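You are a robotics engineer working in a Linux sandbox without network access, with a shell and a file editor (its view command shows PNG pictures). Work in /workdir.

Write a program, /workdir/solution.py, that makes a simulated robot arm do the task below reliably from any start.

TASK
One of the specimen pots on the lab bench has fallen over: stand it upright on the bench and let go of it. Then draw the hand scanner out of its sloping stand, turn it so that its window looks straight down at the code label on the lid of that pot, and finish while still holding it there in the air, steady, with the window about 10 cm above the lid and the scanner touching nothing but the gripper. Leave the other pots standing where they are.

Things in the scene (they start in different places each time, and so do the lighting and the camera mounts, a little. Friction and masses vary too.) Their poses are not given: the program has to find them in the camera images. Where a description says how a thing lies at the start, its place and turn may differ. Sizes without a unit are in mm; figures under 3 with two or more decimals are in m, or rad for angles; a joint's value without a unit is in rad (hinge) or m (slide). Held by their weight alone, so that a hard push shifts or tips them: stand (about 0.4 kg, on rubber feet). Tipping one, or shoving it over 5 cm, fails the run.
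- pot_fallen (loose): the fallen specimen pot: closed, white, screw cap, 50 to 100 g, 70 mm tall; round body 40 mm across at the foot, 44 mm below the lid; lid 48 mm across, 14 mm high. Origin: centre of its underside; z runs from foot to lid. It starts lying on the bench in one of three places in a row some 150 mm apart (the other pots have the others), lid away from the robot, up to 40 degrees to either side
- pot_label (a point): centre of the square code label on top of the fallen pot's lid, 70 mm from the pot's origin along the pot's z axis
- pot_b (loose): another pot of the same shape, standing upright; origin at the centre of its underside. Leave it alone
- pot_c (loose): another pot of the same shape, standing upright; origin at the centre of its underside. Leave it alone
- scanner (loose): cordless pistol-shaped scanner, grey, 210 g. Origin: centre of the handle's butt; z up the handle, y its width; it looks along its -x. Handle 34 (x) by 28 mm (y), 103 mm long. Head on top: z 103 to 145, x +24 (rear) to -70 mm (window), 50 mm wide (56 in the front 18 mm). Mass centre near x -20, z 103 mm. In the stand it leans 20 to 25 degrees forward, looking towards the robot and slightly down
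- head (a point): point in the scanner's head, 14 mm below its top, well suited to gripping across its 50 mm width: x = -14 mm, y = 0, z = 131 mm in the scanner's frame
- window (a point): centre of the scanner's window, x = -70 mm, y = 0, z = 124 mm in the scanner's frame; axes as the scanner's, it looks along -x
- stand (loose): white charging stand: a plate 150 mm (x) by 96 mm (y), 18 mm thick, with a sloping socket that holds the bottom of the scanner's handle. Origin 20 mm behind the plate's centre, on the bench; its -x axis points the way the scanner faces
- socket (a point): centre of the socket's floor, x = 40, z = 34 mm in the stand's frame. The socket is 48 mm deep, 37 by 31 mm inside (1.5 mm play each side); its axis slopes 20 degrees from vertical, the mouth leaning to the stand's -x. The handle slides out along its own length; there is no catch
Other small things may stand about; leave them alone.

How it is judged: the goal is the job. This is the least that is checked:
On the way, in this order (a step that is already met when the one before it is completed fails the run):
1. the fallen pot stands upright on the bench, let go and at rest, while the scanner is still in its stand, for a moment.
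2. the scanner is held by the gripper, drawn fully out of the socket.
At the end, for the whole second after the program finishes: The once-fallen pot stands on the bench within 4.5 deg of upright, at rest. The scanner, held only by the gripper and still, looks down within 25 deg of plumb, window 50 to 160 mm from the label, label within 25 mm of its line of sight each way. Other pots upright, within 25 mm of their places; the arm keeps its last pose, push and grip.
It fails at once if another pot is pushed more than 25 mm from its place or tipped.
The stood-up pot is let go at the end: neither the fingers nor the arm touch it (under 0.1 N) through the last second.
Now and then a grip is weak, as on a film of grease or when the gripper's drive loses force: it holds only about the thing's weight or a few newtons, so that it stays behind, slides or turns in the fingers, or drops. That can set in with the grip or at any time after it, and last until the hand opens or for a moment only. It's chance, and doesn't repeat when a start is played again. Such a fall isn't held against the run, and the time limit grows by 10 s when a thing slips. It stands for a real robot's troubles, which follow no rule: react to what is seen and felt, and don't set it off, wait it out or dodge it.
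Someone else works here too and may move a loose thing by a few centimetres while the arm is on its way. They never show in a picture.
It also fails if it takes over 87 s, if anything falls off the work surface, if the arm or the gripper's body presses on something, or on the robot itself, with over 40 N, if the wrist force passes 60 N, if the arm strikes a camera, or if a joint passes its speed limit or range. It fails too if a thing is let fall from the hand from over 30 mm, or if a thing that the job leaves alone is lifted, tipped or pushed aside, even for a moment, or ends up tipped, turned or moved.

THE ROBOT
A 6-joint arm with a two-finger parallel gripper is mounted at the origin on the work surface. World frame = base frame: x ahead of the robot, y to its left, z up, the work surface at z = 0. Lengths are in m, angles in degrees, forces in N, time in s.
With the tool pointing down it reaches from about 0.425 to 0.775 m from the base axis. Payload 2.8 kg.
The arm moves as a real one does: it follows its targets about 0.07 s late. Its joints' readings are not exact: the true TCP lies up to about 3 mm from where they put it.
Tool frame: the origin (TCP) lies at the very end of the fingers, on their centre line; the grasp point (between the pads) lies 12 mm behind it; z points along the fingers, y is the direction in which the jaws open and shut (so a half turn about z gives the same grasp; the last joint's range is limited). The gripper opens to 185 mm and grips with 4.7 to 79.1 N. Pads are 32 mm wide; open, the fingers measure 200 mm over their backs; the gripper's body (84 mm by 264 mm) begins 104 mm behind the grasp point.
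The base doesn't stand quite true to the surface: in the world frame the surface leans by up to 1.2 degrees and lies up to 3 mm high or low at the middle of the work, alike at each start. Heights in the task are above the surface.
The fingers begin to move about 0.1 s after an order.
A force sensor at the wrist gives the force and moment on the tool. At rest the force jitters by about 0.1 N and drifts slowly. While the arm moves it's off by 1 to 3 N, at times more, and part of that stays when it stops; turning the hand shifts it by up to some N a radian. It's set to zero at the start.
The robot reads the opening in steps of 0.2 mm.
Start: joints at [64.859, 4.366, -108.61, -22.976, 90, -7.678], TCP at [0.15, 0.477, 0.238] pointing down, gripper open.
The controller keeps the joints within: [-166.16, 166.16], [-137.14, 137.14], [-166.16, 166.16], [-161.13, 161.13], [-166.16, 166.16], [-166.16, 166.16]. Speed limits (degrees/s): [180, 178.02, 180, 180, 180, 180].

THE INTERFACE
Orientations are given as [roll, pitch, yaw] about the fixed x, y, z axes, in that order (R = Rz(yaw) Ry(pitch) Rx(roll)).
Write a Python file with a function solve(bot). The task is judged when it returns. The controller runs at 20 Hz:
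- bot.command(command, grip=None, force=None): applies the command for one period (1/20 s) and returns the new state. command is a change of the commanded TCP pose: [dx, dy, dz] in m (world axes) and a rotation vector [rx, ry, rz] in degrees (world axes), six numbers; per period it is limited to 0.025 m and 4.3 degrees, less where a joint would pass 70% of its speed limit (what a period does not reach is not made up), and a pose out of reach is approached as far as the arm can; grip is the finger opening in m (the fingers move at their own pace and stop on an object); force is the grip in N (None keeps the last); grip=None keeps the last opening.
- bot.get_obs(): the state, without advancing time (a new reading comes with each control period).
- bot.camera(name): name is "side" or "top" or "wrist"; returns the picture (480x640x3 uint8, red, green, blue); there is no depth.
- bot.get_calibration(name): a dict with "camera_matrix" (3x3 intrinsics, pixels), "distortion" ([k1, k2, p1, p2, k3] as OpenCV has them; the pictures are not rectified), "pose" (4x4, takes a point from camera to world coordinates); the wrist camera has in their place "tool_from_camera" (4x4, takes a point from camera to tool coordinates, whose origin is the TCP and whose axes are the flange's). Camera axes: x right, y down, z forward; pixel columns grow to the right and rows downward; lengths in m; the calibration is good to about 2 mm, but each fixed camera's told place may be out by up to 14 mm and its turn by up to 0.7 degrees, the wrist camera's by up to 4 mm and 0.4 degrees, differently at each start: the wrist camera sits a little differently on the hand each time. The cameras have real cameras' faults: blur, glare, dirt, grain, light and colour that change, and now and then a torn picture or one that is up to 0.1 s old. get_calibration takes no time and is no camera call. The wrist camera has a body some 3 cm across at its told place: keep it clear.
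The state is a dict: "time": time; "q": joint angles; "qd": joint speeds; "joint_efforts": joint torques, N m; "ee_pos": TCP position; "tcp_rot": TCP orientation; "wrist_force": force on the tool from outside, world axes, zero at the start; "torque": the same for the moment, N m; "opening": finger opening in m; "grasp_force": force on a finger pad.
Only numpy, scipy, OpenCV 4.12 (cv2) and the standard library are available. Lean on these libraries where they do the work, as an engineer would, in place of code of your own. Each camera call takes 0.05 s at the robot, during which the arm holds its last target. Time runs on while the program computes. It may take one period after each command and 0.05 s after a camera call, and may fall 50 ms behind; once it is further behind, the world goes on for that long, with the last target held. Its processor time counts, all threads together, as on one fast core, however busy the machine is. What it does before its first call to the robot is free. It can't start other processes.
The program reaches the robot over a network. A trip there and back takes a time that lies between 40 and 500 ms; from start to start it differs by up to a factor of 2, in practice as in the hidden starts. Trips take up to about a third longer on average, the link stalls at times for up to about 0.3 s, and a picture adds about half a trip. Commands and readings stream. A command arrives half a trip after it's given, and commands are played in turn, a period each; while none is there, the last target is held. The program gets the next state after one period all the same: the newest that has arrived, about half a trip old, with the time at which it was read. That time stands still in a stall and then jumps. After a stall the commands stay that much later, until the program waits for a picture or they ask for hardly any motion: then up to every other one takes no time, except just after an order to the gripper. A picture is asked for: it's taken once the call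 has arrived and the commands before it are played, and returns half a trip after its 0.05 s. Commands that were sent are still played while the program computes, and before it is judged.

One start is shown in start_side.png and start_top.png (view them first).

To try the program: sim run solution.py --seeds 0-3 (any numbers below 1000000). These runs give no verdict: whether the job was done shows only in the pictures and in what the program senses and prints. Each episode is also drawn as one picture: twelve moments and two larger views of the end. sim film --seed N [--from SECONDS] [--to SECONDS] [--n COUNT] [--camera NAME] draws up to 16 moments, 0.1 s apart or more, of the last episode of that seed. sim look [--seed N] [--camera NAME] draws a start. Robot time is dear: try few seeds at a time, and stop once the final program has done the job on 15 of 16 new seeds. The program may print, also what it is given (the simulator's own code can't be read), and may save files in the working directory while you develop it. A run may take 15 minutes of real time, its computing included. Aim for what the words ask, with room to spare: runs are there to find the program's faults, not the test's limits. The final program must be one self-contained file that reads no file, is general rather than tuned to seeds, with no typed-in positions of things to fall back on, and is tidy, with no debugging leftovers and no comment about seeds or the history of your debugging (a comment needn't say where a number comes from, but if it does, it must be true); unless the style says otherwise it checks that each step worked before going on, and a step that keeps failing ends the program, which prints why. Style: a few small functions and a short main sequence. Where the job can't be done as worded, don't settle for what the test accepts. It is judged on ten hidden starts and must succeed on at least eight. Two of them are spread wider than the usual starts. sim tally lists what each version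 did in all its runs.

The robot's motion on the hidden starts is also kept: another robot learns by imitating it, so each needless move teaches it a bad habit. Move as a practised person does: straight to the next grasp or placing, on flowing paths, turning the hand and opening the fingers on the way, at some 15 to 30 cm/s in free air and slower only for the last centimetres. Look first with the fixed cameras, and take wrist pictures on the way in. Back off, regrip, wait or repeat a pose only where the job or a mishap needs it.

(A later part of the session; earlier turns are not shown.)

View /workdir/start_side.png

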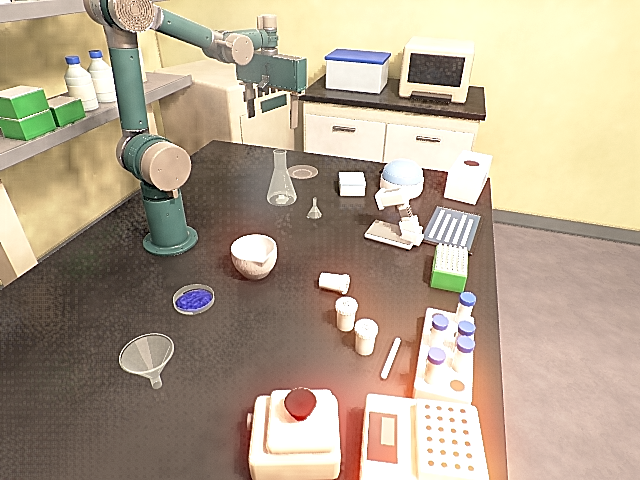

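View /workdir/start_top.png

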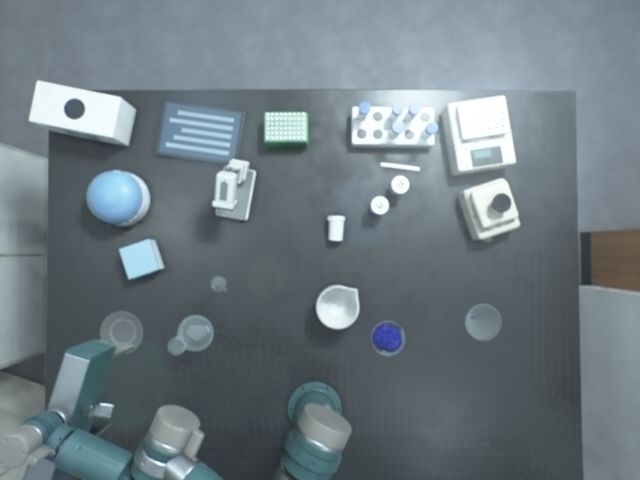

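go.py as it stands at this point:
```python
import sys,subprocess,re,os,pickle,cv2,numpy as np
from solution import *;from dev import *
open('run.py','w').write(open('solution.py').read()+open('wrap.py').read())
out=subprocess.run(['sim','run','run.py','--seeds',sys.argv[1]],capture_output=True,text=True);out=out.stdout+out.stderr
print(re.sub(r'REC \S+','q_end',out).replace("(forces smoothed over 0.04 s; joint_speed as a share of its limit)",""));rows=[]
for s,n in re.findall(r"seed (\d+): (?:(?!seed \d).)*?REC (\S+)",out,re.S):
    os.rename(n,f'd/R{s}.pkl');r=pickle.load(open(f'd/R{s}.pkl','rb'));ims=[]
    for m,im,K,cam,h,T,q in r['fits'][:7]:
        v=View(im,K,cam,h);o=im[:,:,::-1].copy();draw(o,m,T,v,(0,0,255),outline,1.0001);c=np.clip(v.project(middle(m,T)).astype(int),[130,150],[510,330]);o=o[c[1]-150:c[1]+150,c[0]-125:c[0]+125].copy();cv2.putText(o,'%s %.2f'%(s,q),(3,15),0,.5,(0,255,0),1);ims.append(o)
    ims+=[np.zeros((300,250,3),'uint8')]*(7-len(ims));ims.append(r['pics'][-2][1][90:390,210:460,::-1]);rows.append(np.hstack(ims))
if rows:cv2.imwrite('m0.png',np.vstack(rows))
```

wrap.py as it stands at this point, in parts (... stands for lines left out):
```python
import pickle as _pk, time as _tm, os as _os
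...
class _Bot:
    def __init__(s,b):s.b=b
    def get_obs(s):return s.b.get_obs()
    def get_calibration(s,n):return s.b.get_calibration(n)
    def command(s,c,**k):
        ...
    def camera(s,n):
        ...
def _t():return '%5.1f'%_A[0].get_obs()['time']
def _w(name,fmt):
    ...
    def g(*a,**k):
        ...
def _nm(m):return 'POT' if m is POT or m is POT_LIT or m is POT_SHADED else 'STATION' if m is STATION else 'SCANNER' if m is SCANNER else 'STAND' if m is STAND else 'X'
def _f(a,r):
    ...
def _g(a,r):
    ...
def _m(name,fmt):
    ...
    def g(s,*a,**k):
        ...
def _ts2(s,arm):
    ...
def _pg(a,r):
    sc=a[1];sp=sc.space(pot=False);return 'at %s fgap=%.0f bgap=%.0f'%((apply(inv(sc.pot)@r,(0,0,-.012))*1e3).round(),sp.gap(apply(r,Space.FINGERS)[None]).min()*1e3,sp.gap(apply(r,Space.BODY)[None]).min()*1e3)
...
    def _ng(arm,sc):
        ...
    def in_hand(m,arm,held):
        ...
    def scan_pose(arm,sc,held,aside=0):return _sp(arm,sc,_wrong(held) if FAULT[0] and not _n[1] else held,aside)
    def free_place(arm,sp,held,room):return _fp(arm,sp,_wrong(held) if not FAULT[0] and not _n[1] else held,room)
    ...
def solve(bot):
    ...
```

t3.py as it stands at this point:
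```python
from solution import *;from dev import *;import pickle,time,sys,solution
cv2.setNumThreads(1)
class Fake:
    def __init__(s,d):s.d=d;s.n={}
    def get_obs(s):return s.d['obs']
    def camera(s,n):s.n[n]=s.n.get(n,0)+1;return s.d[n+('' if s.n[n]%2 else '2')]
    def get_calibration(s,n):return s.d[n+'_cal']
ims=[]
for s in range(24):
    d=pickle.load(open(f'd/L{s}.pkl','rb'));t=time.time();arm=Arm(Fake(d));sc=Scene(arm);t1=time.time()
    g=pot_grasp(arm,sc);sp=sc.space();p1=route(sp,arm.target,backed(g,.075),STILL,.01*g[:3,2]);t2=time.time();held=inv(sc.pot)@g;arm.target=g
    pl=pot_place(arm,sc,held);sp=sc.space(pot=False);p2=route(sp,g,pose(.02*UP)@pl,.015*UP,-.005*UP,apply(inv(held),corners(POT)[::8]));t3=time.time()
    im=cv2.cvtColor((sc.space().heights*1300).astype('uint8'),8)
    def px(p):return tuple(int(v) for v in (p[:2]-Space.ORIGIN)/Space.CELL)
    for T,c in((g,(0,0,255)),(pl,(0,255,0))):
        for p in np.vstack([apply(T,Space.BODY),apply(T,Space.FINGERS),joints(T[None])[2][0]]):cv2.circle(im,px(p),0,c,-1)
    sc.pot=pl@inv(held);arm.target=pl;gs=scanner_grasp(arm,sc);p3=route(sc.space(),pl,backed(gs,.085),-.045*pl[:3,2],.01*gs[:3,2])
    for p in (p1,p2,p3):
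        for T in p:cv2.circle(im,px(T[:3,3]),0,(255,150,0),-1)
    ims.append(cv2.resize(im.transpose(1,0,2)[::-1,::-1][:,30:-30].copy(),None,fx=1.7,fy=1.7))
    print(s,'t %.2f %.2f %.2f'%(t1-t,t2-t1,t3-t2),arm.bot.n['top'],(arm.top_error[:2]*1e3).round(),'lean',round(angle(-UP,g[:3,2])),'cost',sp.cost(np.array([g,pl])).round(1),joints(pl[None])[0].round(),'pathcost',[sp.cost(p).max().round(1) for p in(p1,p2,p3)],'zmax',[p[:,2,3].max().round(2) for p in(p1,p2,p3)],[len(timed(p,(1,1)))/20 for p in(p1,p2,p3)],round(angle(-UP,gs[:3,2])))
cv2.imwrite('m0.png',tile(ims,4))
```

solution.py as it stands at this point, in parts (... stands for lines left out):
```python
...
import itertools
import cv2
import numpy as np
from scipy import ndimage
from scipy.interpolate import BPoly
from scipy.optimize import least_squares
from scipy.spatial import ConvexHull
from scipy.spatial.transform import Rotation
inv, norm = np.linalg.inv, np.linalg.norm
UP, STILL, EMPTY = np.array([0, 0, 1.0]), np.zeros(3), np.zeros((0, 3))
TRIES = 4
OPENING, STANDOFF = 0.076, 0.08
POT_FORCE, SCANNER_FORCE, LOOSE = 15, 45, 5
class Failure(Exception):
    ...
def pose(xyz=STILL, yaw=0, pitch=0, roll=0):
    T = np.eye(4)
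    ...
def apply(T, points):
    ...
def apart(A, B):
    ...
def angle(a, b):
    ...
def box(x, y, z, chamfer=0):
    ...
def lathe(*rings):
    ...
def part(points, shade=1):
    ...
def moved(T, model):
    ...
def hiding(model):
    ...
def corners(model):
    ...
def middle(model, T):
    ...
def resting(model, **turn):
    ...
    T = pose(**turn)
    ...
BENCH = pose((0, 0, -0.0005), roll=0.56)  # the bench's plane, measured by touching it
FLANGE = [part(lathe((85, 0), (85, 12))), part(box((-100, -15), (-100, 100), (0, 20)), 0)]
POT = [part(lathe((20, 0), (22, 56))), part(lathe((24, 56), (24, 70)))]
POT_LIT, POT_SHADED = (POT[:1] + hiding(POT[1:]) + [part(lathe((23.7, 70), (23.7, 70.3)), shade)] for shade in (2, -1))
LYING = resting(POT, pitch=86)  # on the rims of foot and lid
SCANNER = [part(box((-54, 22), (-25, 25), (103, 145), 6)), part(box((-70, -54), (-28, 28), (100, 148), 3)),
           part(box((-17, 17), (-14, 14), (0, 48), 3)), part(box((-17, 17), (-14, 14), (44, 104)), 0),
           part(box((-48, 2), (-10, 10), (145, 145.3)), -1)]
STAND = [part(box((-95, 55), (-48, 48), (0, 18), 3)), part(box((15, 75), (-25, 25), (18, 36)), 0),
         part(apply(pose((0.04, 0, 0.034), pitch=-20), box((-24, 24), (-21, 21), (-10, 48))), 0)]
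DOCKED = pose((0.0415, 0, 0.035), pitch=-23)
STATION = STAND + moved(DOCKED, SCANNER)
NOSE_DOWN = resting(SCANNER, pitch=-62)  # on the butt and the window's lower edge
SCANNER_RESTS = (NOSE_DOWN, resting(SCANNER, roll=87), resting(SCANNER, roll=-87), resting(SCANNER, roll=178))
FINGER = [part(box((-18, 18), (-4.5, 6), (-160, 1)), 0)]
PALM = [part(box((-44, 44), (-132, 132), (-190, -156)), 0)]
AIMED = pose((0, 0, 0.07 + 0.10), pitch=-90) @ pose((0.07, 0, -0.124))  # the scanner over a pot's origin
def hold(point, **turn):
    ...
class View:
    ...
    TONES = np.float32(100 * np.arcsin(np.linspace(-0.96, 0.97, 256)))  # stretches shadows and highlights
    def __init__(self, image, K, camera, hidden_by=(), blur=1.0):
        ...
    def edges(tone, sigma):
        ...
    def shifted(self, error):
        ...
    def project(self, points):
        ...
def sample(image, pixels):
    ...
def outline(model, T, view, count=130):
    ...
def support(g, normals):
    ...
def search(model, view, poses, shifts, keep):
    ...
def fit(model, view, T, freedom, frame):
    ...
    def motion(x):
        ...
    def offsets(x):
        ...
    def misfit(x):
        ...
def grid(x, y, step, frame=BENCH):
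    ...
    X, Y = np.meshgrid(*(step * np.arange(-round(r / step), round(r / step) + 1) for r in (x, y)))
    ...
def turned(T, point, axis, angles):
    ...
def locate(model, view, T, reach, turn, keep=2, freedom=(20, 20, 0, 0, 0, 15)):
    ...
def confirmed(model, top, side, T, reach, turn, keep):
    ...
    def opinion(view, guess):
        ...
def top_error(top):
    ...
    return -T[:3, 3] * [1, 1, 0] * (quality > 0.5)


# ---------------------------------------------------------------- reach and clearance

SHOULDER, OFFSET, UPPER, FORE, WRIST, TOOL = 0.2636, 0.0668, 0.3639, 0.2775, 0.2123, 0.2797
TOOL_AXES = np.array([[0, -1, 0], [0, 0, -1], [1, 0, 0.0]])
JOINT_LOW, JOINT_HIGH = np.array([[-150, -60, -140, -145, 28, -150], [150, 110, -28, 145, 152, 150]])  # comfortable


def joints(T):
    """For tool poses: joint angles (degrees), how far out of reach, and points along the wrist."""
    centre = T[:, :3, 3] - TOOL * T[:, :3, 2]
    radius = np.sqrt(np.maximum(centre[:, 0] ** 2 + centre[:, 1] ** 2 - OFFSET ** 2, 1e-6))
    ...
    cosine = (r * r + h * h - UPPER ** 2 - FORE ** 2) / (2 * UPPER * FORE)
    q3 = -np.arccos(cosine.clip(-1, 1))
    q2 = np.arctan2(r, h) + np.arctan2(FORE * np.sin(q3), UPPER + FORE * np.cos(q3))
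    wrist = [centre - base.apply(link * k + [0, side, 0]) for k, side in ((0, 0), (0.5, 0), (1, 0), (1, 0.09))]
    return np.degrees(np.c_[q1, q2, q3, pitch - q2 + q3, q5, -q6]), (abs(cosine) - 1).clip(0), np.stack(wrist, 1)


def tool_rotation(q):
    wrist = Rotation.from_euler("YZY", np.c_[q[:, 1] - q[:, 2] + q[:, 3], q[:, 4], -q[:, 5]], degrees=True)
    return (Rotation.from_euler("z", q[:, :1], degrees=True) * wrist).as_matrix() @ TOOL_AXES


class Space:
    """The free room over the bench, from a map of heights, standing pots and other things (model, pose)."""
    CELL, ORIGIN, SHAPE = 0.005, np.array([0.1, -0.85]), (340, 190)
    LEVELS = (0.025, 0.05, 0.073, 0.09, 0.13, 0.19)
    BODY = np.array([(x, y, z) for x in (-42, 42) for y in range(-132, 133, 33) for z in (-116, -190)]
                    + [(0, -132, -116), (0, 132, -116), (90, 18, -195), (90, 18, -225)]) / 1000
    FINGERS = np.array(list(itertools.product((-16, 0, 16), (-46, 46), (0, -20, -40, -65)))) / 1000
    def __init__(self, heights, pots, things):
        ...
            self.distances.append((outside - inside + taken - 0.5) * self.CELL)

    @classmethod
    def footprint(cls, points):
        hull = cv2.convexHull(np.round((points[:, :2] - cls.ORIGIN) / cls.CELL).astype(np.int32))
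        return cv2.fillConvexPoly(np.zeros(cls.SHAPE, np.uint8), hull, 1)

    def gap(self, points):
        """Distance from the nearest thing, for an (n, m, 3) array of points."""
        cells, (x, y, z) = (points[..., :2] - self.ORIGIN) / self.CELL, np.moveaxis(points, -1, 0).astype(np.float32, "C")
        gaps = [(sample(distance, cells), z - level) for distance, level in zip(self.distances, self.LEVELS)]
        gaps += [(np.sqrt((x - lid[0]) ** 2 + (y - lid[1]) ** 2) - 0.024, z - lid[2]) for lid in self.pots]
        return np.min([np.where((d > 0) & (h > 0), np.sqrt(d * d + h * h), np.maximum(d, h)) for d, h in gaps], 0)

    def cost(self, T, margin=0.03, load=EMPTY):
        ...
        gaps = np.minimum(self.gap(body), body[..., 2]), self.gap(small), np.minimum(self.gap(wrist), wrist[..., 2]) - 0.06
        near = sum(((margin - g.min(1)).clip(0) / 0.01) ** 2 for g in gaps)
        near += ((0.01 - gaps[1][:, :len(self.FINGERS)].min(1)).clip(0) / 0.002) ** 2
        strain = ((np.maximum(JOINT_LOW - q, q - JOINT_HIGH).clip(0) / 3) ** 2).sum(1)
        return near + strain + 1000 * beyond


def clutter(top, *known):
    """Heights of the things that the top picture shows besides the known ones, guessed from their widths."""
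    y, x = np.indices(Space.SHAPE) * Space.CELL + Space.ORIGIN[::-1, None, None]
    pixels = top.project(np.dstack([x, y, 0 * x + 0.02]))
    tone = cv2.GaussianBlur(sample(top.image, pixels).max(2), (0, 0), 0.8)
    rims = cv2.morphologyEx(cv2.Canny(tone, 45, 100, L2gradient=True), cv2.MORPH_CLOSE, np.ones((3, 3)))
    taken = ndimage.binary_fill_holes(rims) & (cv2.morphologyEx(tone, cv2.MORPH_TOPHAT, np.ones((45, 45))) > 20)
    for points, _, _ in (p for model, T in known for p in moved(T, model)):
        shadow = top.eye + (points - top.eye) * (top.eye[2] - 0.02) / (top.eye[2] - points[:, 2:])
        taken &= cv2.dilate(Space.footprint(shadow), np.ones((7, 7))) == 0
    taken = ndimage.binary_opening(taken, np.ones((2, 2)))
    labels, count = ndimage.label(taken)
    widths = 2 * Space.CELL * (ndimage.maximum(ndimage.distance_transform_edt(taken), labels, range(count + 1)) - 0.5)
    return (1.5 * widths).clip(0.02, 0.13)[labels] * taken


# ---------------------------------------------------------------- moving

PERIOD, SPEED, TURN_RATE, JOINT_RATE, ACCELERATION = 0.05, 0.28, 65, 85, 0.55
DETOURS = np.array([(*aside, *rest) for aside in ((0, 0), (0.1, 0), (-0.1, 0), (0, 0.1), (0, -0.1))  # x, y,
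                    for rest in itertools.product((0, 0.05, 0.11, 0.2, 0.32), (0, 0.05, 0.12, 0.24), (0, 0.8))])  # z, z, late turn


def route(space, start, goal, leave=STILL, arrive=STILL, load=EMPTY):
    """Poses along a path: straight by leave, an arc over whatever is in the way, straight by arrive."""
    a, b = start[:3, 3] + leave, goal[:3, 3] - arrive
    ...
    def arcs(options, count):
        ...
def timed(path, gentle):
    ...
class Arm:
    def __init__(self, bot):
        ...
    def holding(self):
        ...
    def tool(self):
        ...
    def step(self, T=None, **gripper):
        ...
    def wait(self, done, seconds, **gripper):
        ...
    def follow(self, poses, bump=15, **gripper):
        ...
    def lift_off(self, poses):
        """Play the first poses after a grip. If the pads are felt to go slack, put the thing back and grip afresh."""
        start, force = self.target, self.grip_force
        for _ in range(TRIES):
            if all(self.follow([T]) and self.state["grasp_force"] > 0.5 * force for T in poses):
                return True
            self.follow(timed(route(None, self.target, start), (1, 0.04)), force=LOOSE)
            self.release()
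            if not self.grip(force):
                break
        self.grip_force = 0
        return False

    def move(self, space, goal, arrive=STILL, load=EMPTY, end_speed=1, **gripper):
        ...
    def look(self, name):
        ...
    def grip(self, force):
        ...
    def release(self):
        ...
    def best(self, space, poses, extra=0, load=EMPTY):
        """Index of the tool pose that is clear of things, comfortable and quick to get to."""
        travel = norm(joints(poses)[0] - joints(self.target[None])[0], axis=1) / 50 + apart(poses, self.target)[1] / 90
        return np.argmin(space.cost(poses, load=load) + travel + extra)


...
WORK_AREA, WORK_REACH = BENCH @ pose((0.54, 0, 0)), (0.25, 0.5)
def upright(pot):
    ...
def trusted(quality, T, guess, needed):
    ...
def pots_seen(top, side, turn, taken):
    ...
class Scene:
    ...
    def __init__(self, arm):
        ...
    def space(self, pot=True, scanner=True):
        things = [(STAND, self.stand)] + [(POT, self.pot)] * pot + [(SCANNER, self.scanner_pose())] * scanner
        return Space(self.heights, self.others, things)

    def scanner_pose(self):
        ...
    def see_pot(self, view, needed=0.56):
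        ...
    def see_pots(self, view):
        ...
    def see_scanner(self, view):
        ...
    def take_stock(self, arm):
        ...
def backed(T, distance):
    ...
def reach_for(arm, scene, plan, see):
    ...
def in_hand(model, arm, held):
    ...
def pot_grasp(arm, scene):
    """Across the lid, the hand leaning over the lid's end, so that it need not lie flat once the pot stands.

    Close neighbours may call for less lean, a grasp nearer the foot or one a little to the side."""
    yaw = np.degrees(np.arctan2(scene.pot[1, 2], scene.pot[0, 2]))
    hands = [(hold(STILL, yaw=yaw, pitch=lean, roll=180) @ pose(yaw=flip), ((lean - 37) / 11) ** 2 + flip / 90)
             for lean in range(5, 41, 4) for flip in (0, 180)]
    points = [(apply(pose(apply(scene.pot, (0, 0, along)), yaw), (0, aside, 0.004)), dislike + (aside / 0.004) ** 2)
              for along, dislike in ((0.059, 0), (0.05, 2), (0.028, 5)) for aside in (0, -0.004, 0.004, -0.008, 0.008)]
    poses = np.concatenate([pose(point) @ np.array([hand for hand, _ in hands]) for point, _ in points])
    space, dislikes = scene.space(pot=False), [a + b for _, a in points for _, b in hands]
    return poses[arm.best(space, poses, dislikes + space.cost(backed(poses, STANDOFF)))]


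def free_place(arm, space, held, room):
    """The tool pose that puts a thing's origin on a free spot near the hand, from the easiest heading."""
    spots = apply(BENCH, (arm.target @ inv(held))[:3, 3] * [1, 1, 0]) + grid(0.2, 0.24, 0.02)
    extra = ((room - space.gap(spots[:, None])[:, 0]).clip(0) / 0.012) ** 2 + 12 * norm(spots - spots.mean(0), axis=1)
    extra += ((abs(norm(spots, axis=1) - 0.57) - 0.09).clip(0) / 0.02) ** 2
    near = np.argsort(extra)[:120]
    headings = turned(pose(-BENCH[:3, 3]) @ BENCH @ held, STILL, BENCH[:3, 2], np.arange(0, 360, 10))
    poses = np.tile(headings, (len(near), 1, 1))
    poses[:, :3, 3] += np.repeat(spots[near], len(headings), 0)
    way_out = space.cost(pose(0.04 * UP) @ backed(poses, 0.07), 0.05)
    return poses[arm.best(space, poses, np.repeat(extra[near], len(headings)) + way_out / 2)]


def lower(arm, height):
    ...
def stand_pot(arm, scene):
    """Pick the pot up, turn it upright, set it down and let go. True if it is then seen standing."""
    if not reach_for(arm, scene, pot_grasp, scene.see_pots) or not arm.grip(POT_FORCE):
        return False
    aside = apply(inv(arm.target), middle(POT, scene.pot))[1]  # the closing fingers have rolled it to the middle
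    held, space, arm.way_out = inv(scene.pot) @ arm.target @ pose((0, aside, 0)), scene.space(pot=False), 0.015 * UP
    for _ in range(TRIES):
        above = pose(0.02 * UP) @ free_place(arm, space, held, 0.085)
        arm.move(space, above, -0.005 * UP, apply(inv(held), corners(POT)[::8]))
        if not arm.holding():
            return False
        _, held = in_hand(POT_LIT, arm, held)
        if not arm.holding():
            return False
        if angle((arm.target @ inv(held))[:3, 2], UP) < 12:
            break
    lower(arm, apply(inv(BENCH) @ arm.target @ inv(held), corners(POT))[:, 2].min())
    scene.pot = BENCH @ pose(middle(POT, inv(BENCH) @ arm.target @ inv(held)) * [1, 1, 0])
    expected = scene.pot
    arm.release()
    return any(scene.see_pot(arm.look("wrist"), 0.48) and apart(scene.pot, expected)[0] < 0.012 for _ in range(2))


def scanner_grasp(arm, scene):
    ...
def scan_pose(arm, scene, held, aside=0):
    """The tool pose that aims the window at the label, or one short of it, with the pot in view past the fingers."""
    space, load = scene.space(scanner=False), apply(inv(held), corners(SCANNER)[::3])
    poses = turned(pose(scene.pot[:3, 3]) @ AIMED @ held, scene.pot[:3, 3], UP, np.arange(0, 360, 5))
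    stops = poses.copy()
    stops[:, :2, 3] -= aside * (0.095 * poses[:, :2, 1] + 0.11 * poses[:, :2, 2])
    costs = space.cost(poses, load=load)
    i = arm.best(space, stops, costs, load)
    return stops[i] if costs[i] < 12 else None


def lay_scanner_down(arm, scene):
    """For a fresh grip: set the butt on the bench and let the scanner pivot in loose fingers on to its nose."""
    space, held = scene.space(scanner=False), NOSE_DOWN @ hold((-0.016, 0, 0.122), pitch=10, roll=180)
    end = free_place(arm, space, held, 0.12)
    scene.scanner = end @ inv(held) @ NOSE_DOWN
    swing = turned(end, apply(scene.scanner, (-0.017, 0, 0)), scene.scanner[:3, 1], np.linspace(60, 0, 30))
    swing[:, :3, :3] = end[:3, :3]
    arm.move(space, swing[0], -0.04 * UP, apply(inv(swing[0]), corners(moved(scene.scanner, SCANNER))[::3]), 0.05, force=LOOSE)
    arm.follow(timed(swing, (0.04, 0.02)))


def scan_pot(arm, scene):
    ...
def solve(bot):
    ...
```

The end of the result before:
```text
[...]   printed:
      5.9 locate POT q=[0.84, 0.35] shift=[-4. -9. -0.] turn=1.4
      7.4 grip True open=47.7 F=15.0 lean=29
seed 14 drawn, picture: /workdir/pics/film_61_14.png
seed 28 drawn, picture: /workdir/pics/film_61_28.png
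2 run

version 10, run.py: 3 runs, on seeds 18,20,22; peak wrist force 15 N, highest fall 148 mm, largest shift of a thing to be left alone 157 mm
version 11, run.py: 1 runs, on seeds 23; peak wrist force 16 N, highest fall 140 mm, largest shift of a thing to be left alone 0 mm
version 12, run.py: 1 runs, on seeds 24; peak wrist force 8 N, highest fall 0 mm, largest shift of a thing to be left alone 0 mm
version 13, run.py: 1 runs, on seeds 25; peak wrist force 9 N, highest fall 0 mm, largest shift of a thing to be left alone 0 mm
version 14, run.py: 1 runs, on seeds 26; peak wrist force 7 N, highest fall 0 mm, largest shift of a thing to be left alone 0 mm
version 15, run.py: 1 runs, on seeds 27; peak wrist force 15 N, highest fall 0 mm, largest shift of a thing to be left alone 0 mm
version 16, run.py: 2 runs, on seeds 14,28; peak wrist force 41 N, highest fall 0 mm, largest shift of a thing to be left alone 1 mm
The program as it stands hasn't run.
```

```bash
cd /workdir; sim film --seed 28 --from 9.7 --to 11.2 --n 4 --camera side; sim film --seed 28 --from 9.7 --to 11.2 --n 4 --camera top; cd pics; python3 -c "
import cv2,numpy as np
a=cv2.imread('part_2_28.png');b=cv2.imread('part_3_28.png');print(a.shape);cv2.imwrite('../m0.png',np.vstack([a,b]))"
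```

View /workdir/m0.png

```text
picture: /workdir/pics/part_2_28.png
picture: /workdir/pics/part_3_28.png
(900, 1200, 3)
```

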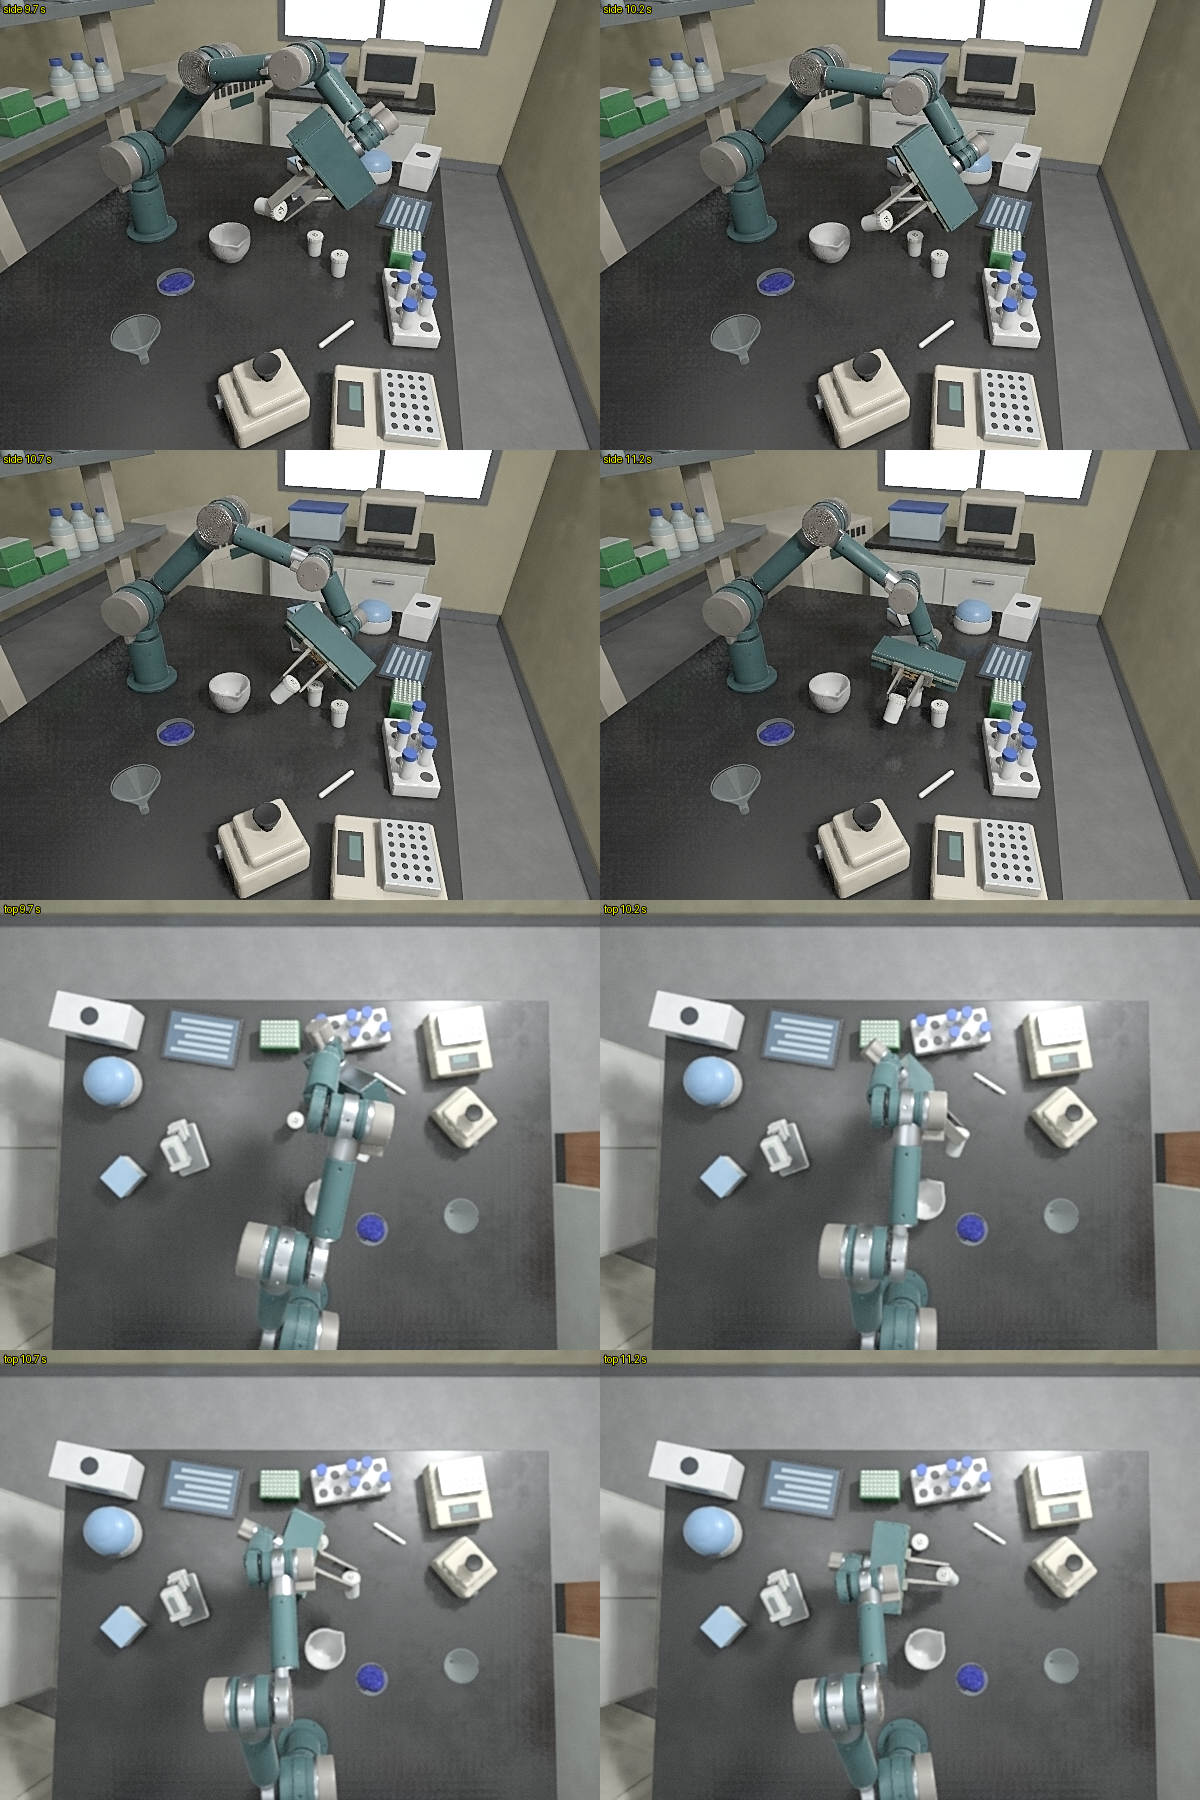

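```bash
cd /workdir; python3 - <<'E'
s=open('solution.py').read()
def rep(a,b):
    global s
    assert a in s,a
    s=s.replace(a,b)
rep("for z in (-116, -190)]","for z in (-116, -152, -188, -224)]")
a=s.index("    def gap(self");b=s.index("def clutter(")
s=s[:a]+'''    def gaps(self, points):
        """Distance of each of n sets of m points from anything, and from what is known exactly: pots and scanner."""
        cells, (x, y, z) = (points[..., :2] - self.ORIGIN) / self.CELL, np.moveaxis(points, -1, 0).astype(np.float32, "C")
        layers = [(sample(distance, cells), z - level) for distance, level in zip(self.distances, self.LEVELS)]
        layers += [(np.sqrt((x - lid[0]) ** 2 + (y - lid[1]) ** 2) - 0.024, z - lid[2]) for lid in self.pots]
        gaps = np.array([np.where((d > 0) & (h > 0), np.sqrt(d * d + h * h), np.maximum(d, h)).min(1) for d, h in layers])
        return gaps.min(0), gaps[len(self.LEVELS) - 1:].min(0)

    def cost(self, T, margin=0.03, load=EMPTY):
        """Penalty of tool poses for being near things, the bench or a joint's limit; load is in the tool's frame."""
        q, beyond, wrist = joints(T)
        cost = (ramp(np.maximum(JOINT_LOW - q, q - JOINT_HIGH), 3)).sum(1) + 100 * (beyond > 0) + 1000 * beyond
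        body, held = (p @ T[:, :3, :3].transpose(0, 2, 1) + T[:, None, :3, 3] for p in (self.BODY, np.vstack([self.FINGERS, load])))
        for points, radius in ((body, 0), (wrist, 0.055)):
            rough, exact = (np.minimum(gap, points[..., 2].min(1)) - radius for gap in self.gaps(points))
            cost += ramp(margin - rough, 0.01) + ramp(0.018 - exact, 0.002)
        rough, exact = self.gaps(held)
        return cost + ramp(margin - rough, 0.01) + ramp(0.01 - exact, 0.002)


'''+s[b:]
rep("class Space:",'''def ramp(excess, scale):
    return (np.maximum(excess, 0) / scale) ** 2


class Space:''')
rep("((room - space.gap(spots[:, None])[:, 0]).clip(0) / 0.012) ** 2","ramp(room - space.gaps(spots[:, None])[0], 0.012)")
rep("((abs(norm(spots, axis=1) - 0.57) - 0.09).clip(0) / 0.02) ** 2","ramp(abs(norm(spots, axis=1) - 0.56) - 0.09, 0.02)")
rep("[[-150, -60, -140, -145, 28, -150], [150, 110, -28, 145, 152, 150]]","[[-150, -60, -140, -145, 24, -152], [150, 110, -28, 145, 156, 152]]")
rep("range(5, 41, 4)","range(9, 42, 4)")
rep('self.state["grasp_force"] > 0.5 * force for T','self.state["grasp_force"] > 0.7 * force for T')
rep('''        things = [(STAND, self.stand)] + [(POT, self.pot)] * pot + [(SCANNER, self.scanner_pose())] * scanner
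        return Space(self.heights, self.others, things)''','''        things = [(STAND, self.stand)] + [(POT, self.pot)] * pot + [(SCANNER, self.scanner_pose())] * scanner
        return Space(self.heights, self.others + [self.pot] * (pot and int(upright(self.pot))), things)''')
open('solution.py','w').write(s)
w=open('wrap.py').read().replace("sp.gap(apply(r,Space.FINGERS)[None]).min()","sp.gaps(apply(r,Space.FINGERS)[None])[0][0]").replace("sp.gap(apply(r,Space.BODY)[None]).min()","sp.gaps(apply(r,Space.BODY)[None])[0][0]");open('wrap.py','w').write(w)
E
cat > off.py <<'E'
import solution as S,pickle,sys,os,copy,time,warnings
from solution import *
from multiprocessing import Pool
cv2.setNumThreads(1)
exec(open('t3.py').read().split('ims=[]')[0])
if not os.path.exists('d/scenes.pkl'):
    pickle.dump([Scene(Arm(Fake(pickle.load(open(f'd/L{s}.pkl','rb'))))).__dict__ for s in range(24)],open('d/scenes.pkl','wb'))
SC=pickle.load(open('d/scenes.pkl','rb'));O=pickle.load(open('d/L0.pkl','rb'))['obs']
g=lambda *a:np.array(np.meshgrid(*a)).reshape(len(a),-1).T/1000
B=g(np.linspace(-42,42,7),np.linspace(-132,132,23),np.linspace(-116,-225,10));B=B[(abs(B[:,0])>.04)|(abs(B[:,1])>.13)|(B[:,2]>-.117)]
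Fg=g(np.linspace(-16,16,4),[-45.5,45.5],np.linspace(0,-116,12))
MODE=sys.argv[2] if len(sys.argv)>2 else ''
def run(k):
    rng=np.random.default_rng(k);sc=Scene.__new__(Scene);sc.__dict__=copy.deepcopy(SC[k%24]);sp=sc.space(pot=False,scanner=True)
    if k>=24:
        for _ in range(200):
            st=pose(np.r_[rng.uniform(-.05,.05,2),0])@sc.stand@pose(yaw=rng.uniform(-12,12))
            c=middle(POT,sc.pot)[:2]+rng.uniform(-.07,.07,2);p=BENCH@pose(np.r_[c,0],rng.uniform(-55,45))@LYING
            s2=Space(sc.heights,sc.others,[(STATION,st)])
            if s2.gaps(apply(p,corners(POT))[None]*[1,1,0])[0][0]>.022 and norm(c)<.73 and norm(st[:2,3])<.76:sc.pot=p;sc.stand=st;break
    class A(Arm):
        def __init__(s):s.state=dict(O,grasp_force=99,opening=.05);s.target=s.home=s.tool();s.forces=[];s.grip_force=0;s.way_out=STILL;s.P=[];s.ph=0
        def tool(s):return s.target if hasattr(s,'target') else Arm.tool(s)
        def step(s,T=None,**k):
            if T is not None:s.target=T;s.P.append((T,s.ph,sc.pot))
            s.forces=[STILL]
        def look(s,n):
            class V:
                hidden_by=[]
                def shifted(s,e):return s
            return V()
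        def grip(s,f):s.grip_force=f;s.ph+=1;s.way_out=STILL;info.append(round(angle(-UP,s.target[:3,2])));return True
        def release(s):s.grip_force=0;s.ph+=1;s.way_out=-.045*s.target[:3,2]
    arm=A();info=[];sc.see_pot=sc.see_pots=sc.see_scanner=lambda *a:True
    n=[0]
    def ih(m,a,h):
        if MODE and m is SCANNER and not n[0]:n[0]=1;h=h@pose((0,0,-.012))@pose(pitch=float(MODE))@pose((0,0,.012))
        return a.look(0),h
    S.in_hand=ih;t=time.time()
    try:ok=stand_pot(arm,sc) and scan_pot(arm,sc)
    except Failure as e:ok=str(e)
    P=np.array([p[0] for p in arm.P]);ph=np.array([p[1] for p in arm.P]);q,bey,w=joints(P);res=[]
    for i in range(4):
        T=P[ph==i]
        if not len(T):continue
        pts=np.vstack([B,Fg])@T[:,:3,:3].transpose(0,2,1)+T[:,None,:3,3];pot=[p[2] for p in arm.P if p[1]==i][0]
        s2=Space(sc.heights*0,sc.others+([pot] if i==3 else []),[(STAND,sc.stand)]+([(SCANNER,sc.stand@DOCKED)] if i<2 else []))
        e=min(s2.gaps(pts)[0].min(),s2.gaps(w[ph==i])[0].min()-.055)
        if i==2:e=min(e,Space(sc.heights*0,[],[(SCANNER,sc.stand@DOCKED)]).gaps(pts[:,:len(B)])[0].min(),Space(sc.heights*0,[pot],[]).gaps(pts)[0].min()+.005)
        s3=Space(sc.heights,[],[]);r=min(s3.gaps(pts)[0].min(),s3.gaps(w[ph==i])[0].min()-.055)
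        L=norm(np.diff(T[:,:3,3],axis=0),axis=1).sum();res.append((e*1e3,r*1e3,(L-norm(T[0,:3,3]-T[-1,:3,3]))*1e3))
    res=np.array(res).round().astype(int)
    return k,ok,info,res,q.min(0).round(),q.max(0).round(),abs(np.diff(q,axis=0)).max()*20,len(P)/20,time.time()-t
if __name__=='__main__':
    R=Pool(4).map(run,range(int(sys.argv[1])))
    for k,ok,info,res,a,b,v,T,t in R:
        if (ok is not True and not(MODE and ok is False)) or res[:,0].min()<12 or res[:,1].min()<0 or v>110 or max(abs(a[2:]).max(),abs(b[2:]).max())>160:print(k,ok,info,'exact',res[:,0],'rough',res[:,1],a,b,round(v),T)
    from collections import Counter
    print(Counter(str(r[1]) for r in R),Counter(r[2][0] for r in R if r[2]),'time',np.mean([r[7] for r in R]),'cpu',np.mean([r[8] for r in R]));x=np.array([r[3][:,2] for r in R if len(r[3])==4]);print('extra path',np.percentile(x,[50,90,100],axis=0))
E
OMP_NUM_THREADS=1 OPENBLAS_NUM_THREADS=1 python3 off.py 192; OMP_NUM_THREADS=1 OPENBLAS_NUM_THREADS=1 python3 off.py 24 55
```

```text
12 True [17, 22] exact [40 51 26 44] rough [-1 -1 36 36] [ -27.    3. -110.  -46.   45. -129.] [ 65.  57. -36.  26. 157.  84.] 80 17.1
30 True [9, 22] exact [25 11  8 43] rough [ 73  32  31 105] [ -23.    1. -116.  -47.   45. -150.] [ 65.  48. -25.  46. 159. 104.] 79 16.25
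31 True [9, 22] exact [-26 -26  17  43] rough [ 57  37  18 119] [  -9.   -8. -120.  -69.   23.  -41.] [ 65.  59. -38.  46.  90. 150.] 78 18.75
51 True [9, 17] exact [95 22 15 45] rough [-3 -2 -8 80] [ -42.  -20. -134.  -45.   19.  -23.] [ 65.  64. -29.  44.  99. 144.] 72 19.8
65 True [37, 17] exact [ 9  9 19 45] rough [121  55  56  56] [ -58.   -5. -123.  -44.   40. -128.] [ 65.  45. -37.  25. 134.  96.] 73 16.95
75 True [21, 22] exact [100  16  16  44] rough [ -1   0  20 114] [ -31.  -12. -128.  -49.   35.  -49.] [ 65.  60. -47.  39.  98. 141.] 71 19.75
76 True [21, 12] exact [76 71 26 44] rough [-15 -15  31  63] [ -64.  -10. -124.  -31.   29. -139.] [ 65.  62. -23.  25. 138. 127.] 85 19.1
99 True [9, 22] exact [111  21  16  45] rough [-10 -10   3  91] [ -37.  -15. -130.  -50.   20.  -23.] [ 65.  63. -36.  50. 101. 147.] 71 19.8
103 True [9, 22] exact [25 22 17 43] rough [ 7 -3 -9 75] [ -24.    0. -111.  -53.   46. -153.] [ 65.  67. -38.  52. 158.  75.] 78 17.5
109 True [37, 17] exact [29 27  9 45] rough [75 75 67 67] [ -13.    1. -127.  -60.   40.   -8.] [ 65.  44. -48.  18. 105. 116.] 73 16.3
115 True [13, 22] exact [167  31  11  43] rough [18 13 12 81] [ -57.  -34. -138.  -56.   25.  -34.] [ 65.  50. -42.  31.  91. 146.] 76 20.0
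120 True [33, 17] exact [11 11 26 45] rough [ 33  30  30 140] [ -28.   -6. -122.  -59.   40. -130.] [ 65.  62. -24.  37. 138.  84.] 85 16.45
123 True [9, 17] exact [111  23  15  45] rough [-10 -10   3  89] [ -37.  -15. -130.  -52.   20.  -23.] [ 65.  63. -34.  44.  96. 147.] 70 19.6
129 True [9, 12] exact [ 9  8  5 45] rough [-5 -5 22 69] [ -25.    2. -110.  -60.   35. -153.] [ 65.  58. -27.  44. 157.  80.] 79 17.15
132 True [9, 7] exact [75 54 23 46] rough [-5 -5  1  1] [ -24.    3. -124.  -84.   31. -153.] [ 65.  62. -34.  34. 158.  76.] 82 17.05
142 True [9, 17] exact [31 22 22 44] rough [ -5  -5  14 105] [ -53.    3. -132.  -67.   40. -160.] [ 65.  58. -49.  41. 149.  83.] 83 17.3
147 True [9, 12] exact [109  15  12  44] rough [-10 -10   4  89] [ -38.  -16. -131.  -42.   20.  -26.] [ 65.  62. -33.  46.  96. 147.] 71 20.1
163 True [41, 22] exact [65 65 26 45] rough [-18 -18  27  88] [ -75.  -14. -128.  -62.   46. -123.] [ 65.  49. -57.  17. 131.  78.] 60 19.0
165 True [9, 22] exact [42 53 19 43] rough [-6 -6 35 45] [ -23.    1. -111.  -60.   46. -153.] [ 65.  59. -34.  49. 158.  72.] 79 17.65
171 True [21, 17] exact [99 25 25 45] rough [-19 -19   7  79] [ -35.  -14. -128.  -56.   30.  -36.] [ 65.  56. -45.  32.  99. 131.] 76 19.75
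179 True [13, 17] exact [41 11 11 42] rough [ 12   2  -8 127] [ -34.   -7. -140.  -70.   87. -147.] [ 65.  56. -52.  43. 155.  33.] 83 17.5
189 True [25, 22] exact [37 86 26 44] rough [-11  -9  23  84] [ -16.   -1. -111.  -61.   30.   -8.] [ 65.  62. -29.  22. 105. 114.] 85 17.2
Counter({'True': 192}) Counter({37: 44, 33: 31, 41: 24, 29: 20, 25: 18, 17: 18, 21: 17, 9: 15, 13: 5}) time 17.05078125 cpu 1.031862696011861
extra path [[117.   92.  249.5 138. ]
 [142.9 218.8 302.8 228.9]
 [188.  422.  367.  272. ]]
1 the next pose is out of reach [41, 17] exact [15 16 26 44] rough [15 15 51 99] [ -66.   -6. -129.  -50.   40. -123.] [ 65.  39. -53.  13. 131.  98.] 76 15.95
5 the next pose is out of reach [25, 17] exact [15 15 26 43] rough [114 103  91  91] [  -1.    1. -138.  -89.   30.   -8.] [ 65.  51. -37.  24.  94. 112.] 85 15.0
6 the next pose is out of reach [33, 17] exact [28 28 26 45] rough [ 69  48  48 100] [  -3.    3. -140. -114.   37.   -8.] [ 65.  58. -36.  25.  98. 106.] 85 14.7
8 the next pose is out of reach [37, 17] exact [32 32 26 43] rough [41 41 60 59] [ -52.   -1. -120.  -38.   40. -133.] [ 65.  44. -61.  12. 132.  97.] 85 15.2
12 False [17, 22] exact [40 51 26 44] rough [-1 -1 36 26] [ -27.    3. -138.  -91.   38. -129.] [ 65.  57. -36.  26. 157. 104.] 80 19.35
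13 the next pose is out of reach [37, 17] exact [46 23 12 43] rough [89 64 64 92] [  -3.    3. -131.  -69.   40.   -8.] [ 65.  51. -52.  22.  93. 112.] 81 15.25
14 the next pose is out of reach [37, 22] exact [76 76 26 42] rough [ 52  20  20 110] [ -59.   -7. -123.  -41.   45. -141.] [ 65.  43. -57.  18. 128.  92.] 85 15.55
16 the next pose is out of reach [25, 17] exact [24 24 26 45] rough [69 38 38 70] [ -15.   -4. -119.  -36.   36.  -15.] [ 65.  49. -39.  20.  98. 133.] 71 15.7
19 the next pose is out of reach [17, 22] exact [141 184  26  43] rough [ 8  8 61 71] [ -91.  -28. -135.  -54.   45. -136.] [ 65.  46. -45.  22. 155.  81.] 85 18.55
23 the next pose is out of reach [33, 22] exact [55 68 26 42] rough [ 41  29  29 114] [ -41.   -1. -114.  -36.   45. -145.] [ 65.  59. -31.  33. 130.  93.] 85 15.8
Counter({'False': 14, 'the next pose is out of reach': 9, 'True': 1}) Counter({37: 5, 25: 4, 17: 4, 41: 3, 21: 3, 33: 3, 13: 1, 29: 1}) time 18.108333333333334 cpu 1.1450728873411815
extra path [[121.5  94.5 244.  374. ]
 [136.  200.8 281.5 559.8]
 [166.  403.  316.  757. ]]
```

```bash
cd /workdir; cat > dbg.py <<'E'
import sys;sys.argv=['','1','55']
from off import *
om=Arm.move
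def mv(s,space,goal,*a,**k):
    try:return om(s,space,goal,*a,**k)
    except Failure:
        print(joints(np.array([s.target,goal]))[0].round(),joints(goal[None])[1],goal[:3,3].round(2),goal[:3,2].round(2),a[:1],space.cost(goal[None]));raise
Arm.move=mv
for k in(1,5,6,8):run(k)
E
python3 dbg.py
```

```text
[[  -5.   21. -110.  -35.   40.   98.]
 [ -72.   64.  -51.  109.  158.  139.]] [0.] [ 0.42 -0.24  0.22] [0.79 0.55 0.26] () [7.26317209]
[[  39.   21. -106.  -27.   41.  104.]
 [ -26.   62.  -48.  101.  150.  152.]] [0.] [0.45 0.12 0.23] [0.   0.97 0.26] () [9.53955337]
[[  31.   24. -100.  -21.   41.  106.]
 [ -30.   70.  -29.  109.  147.  156.]] [0.] [0.48 0.07 0.23] [0.   0.97 0.26] () [6.73866867]
[[   9.   21. -112.  -38.   40.   97.]
 [ -56.   65.  -45.  106.  154.  147.]] [0.] [ 0.47 -0.13  0.23] [0.55 0.79 0.26] () [0.]
```

```bash
cd /workdir; python3 - <<'E'
s=open('solution.py').read()
def rep(a,b):
    global s
    assert a in s,a
    s=s.replace(a,b)
rep("((0, 0), (0.1, 0), (-0.1, 0), (0, 0.1), (0, -0.1))","((0, 0), (0.1, 0), (-0.1, 0), (-0.22, 0), (0, 0.1), (0, -0.1))")
rep("    return stops[i] if costs[i] < 12 else None","    return stops[i] if costs[i] < 12 else None")
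rep('''    stops = poses.copy()
''','''    if angle(poses[0, :3, 2], -UP) > 80:
        return None
    stops = poses.copy()
''')
rep('''        travel = norm(joints(poses)[0] - joints(self.target[None])[0], axis=1) / 50 + apart(poses, self.target)[1] / 90
        return np.argmin(space.cost(poses, load=load) + travel + extra)
''','''        costs = space.cost(poses, load=load)
        i = np.argmin(costs + travel(poses, self.target) + extra)
        if costs[i] > 200:
            raise Failure("there is no room for the hand")
        return i
''')
rep("def tool_rotation(",'''def travel(poses, T):
    """Penalty for the motion between each of some tool poses and another."""
    return norm(joints(poses)[0] - joints(T[None])[0], axis=1) / 50 + apart(poses, T)[1] / 90


def tool_rotation(''')
rep("def free_place(arm, space, held, room):","def free_place(arm, space, held, room, then):")
rep('''from the easiest heading."""''','''headed so that going on to then is easy."""''')
rep("+ way_out / 2)]","+ way_out / 2 + travel(poses, then))]")
rep("free_place(arm, space, held, 0.085)","free_place(arm, space, held, 0.085, scanner_grasp(arm, scene))")
rep("free_place(arm, space, held, 0.12)","free_place(arm, space, held, 0.12, arm.target)")
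open('solution.py','w').write(s)
w=open('wrap.py').read().replace("held,room)","held,room,then)").replace("else held,room)","else held,room,then)");open('wrap.py','w').write(w)
E
export OMP_NUM_THREADS=1 OPENBLAS_NUM_THREADS=1; python3 off.py 192 | tail -22; python3 off.py 48 55;python3 off.py 48 25;  F="other\|side q\|pot_grasp"; python3 go.py 27,26 "(1,55,-55)"| grep -v "$F"; sim tally | tail -2
```

```text
seed 27: ran (44.82 s, 6.6 s of it while the program computed)
  peaks : {'wrist_N': 9.79, 'joint_speed': 0.46}; upsets: ['pot_fallen was moved 32 mm at 3.4 s']
  printed:
      5.0 locate POT q=[0.92, 0.73] shift=[-24.  10.   0.] turn=1.0
      6.7 grip True open=47.7 F=15.0 lean=29
      7.0 follow held open=47.7 F=9.3
      7.3 follow held open=47.9 F=5.0
      8.2 grip True open=47.7 F=15.0 lean=29
     11.2 in_hand POT q=0.84 d=[ 2.7 -4.4 -3. ] rot=[ 1.  -2.1  1.1]
     12.4 follow STOP left=7.0mm dF=[-1.2  0.7  5.7] open=47.7 F=15.0
     13.0 locate POT q=[0.76, 0.19] shift=[ 1. -1. -0.] turn=3.3
     16.3 locate STATION q=[0.56, 0.33] shift=[ 4. -7. -0.] turn=0.0
     17.9 grip True open=49.9 F=44.7 lean=43
    The wrist picture is unclear; going by the fingers, the hold is unchanged.
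     20.9 in_hand SCANNER q=0.34 d=[-0.  0.  0.] rot=[-0.  0.  0.]
     20.9 locate POT q=[0.72, 0.0] shift=[-5. -1. -0.] turn=0.7
     20.9 locate POT q=[0.8, 0.35] shift=[-6. -1. -0.] turn=1.1
     22.8 in_hand SCANNER q=0.55 d=[-20.1   1.  -31.2] rot=[ 0.1 42.1  0.6]
     24.7 follow held open=50.1 F=5.0
     26.3 follow held open=49.9 F=5.0
     26.3 lay_scanner_down laid
     26.7 take_stock
     32.5  -> [ 0.574 -0.133  0.033] [-0.   -0.01  1.  ] [[0.16, 0.94, -0.31, 0.51], [-0.45, 0.35, 0.82, -0.08], [0.88, 0.0, 0.48, 0.01]]
     34.7 locate SCANNER q=[0.86, 0.46] shift=[-4. -5. -2.] turn=1.3
     36.3 grip True open=49.7 F=44.8 lean=15
     36.5 follow held open=49.9 F=4.7
     36.7 follow held open=49.9 F=5.0
     37.6 grip True open=49.7 F=45.0 lean=15
     39.8 in_hand SCANNER q=0.65 d=[ 2.2 -1.9 -8.7] rot=[-0.4 -2.3  1.4]
     39.8 locate POT q=[0.84, 0.24] shift=[-4. -6. -0.] turn=4.6
     41.6 in_hand SCANNER q=0.68 d=[-1.7 -0.9  8.3] rot=[-2.   0.5 -0.3]
     42.7 in_hand SCANNER q=0.62 d=[-0.1 -0.1  0.4] rot=[-0.2  0.   0.1]
    Done: the pot stands and the scanner is held over its label.
    q_end [  -4.   29. -123.  -84.   52.   55.]
seed 26: ran (40.45 s, 6.17 s of it while the program computed)
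  peaks : {'wrist_N': 7.13, 'joint_speed': 0.47}
  printed:
      5.8 locate POT q=[0.79, 0.29] shift=[-10.  -2.  -0.] turn=2.0
      7.4 grip True open=47.5 F=15.0 lean=25
     10.5 in_hand POT q=0.81 d=[-1.5 -0.3  2.1] rot=[ 0.3 -0.2  0.4]
     12.1 follow STOP left=3.3mm dF=[-1.9  0.7  6.5] open=47.5 F=14.9
     12.6 locate POT q=[0.57, 0.23] shift=[ 0. -3. -0.] turn=0.0
     12.6 locate POT q=[0.78, 0.23] shift=[-1. -3. -0.] turn=0.4
     16.9 locate STATION q=[0.4, 0.36] shift=[-7.  0.  0.] turn=0.0
     18.4 grip True open=49.7 F=44.9 lean=43
     21.7 in_hand SCANNER q=0.57 d=[-2.3 -0.9 -6.6] rot=[ 2.2 61.2 -0.6]
     21.7 locate POT q=[0.95, 0.0] shift=[ 0. 11.  0.] turn=0.6
     23.4 follow held open=50.1 F=5.0
     25.1 follow held open=49.9 F=5.0
     25.1 lay_scanner_down laid
     25.4 take_stock
     31.1  -> [ 0.598 -0.169  0.033] [ 0.   -0.01  1.  ] [[0.3, 0.76, -0.57, 0.72], [-0.37, 0.65, 0.67, 0.01], [0.88, 0.01, 0.48, 0.01]]
     33.1 locate SCANNER q=[0.59, 0.31] shift=[-7.  7.  0.] turn=0.0
     34.7 grip True open=49.7 F=44.9 lean=22
     36.9 in_hand SCANNER q=0.61 d=[-0.5 -1.8 -5.1] rot=[0.2 0.7 0.4]
     36.9 locate POT q=[0.84, 0.3] shift=[-5.  7.  0.] turn=2.9
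     38.6 in_hand SCANNER q=0.52 d=[-0.5  0.3 -1.8] rot=[ 0.8  4.  -0.2]
    Done: the pot stands and the scanner is held over its label.
    q_end [  -3.   37. -120.  -93.   45.   56.]
seed 26 drawn, picture: /workdir/pics/film_63_26.png
seed 27 drawn, picture: /workdir/pics/film_63_27.png
2 run

version 17, run.py: 2 runs, on seeds 26-27; peak wrist force 10 N, highest fall 0 mm, largest shift of a thing to be left alone 0 mm
The program as it stands hasn't run.
multiprocessing.pool.RemoteTraceback: 
"""
Traceback (most recent call last):
  File "/workdir/off.py", line 42, in run
    P=np.array([p[0] for p in arm.P]);ph=np.array([p[1] for p in arm.P]);q,bey,w=joints(P);res=[]
                                                                                 ~~~~~~^^^
  File "/workdir/solution.py", line 281, in joints
    centre = T[:, :3, 3] - TOOL * T[:, :3, 2]
             ~^^^^^^^^^^
IndexError: too many indices for array: array is 1-dimensional, but 3 were indexed
"""

The above exception was the direct cause of the following exception:

Traceback (most recent call last):
  File "/workdir/off.py", line 55, in <module>
    R=Pool(4).map(run,range(int(sys.argv[1])))
IndexError: too many indices for array: array is 1-dimensional, but 3 were indexed
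multiprocessing.pool.RemoteTraceback: 
"""
Traceback (most recent call last):
  File "/workdir/off.py", line 42, in run
    P=np.array([p[0] for p in arm.P]);ph=np.array([p[1] for p in arm.P]);q,bey,w=joints(P);res=[]
                                                                                 ~~~~~~^^^
  File "/workdir/solution.py", line 281, in joints
    centre = T[:, :3, 3] - TOOL * T[:, :3, 2]
             ~^^^^^^^^^^
IndexError: too many indices for array: array is 1-dimensional, but 3 were indexed
"""

The above exception was the direct cause of the following exception:

Traceback (most recent call last):
  File "/workdir/off.py", line 55, in <module>
    R=Pool(4).map(run,range(int(sys.argv[1])))
IndexError: too many indices for array: array is 1-dimensional, but 3 were indexed
multiprocessing.pool.RemoteTraceback: 
"""
Traceback (most recent call last):
  File "/workdir/off.py", line 42, in run
    P=np.array([p[0] for p in arm.P]);ph=np.array([p[1] for p in arm.P]);q,bey,w=joints(P);res=[]
                                                                                 ~~~~~~^^^
  File "/workdir/solution.py", line 281, in joints
    centre = T[:, :3, 3] - TOOL * T[:, :3, 2]
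             ~^^^^^^^^^^
IndexError: too many indices for array: array is 1-dimensional, but 3 were indexed
"""

The above exception was the direct cause of the following exception:

Traceback (most recent call last):
  File "/workdir/off.py", line 55, in <module>
    R=Pool(4).map(run,range(int(sys.argv[1])))
IndexError: too many indices for array: array is 1-dimensional, but 3 were indexed
```

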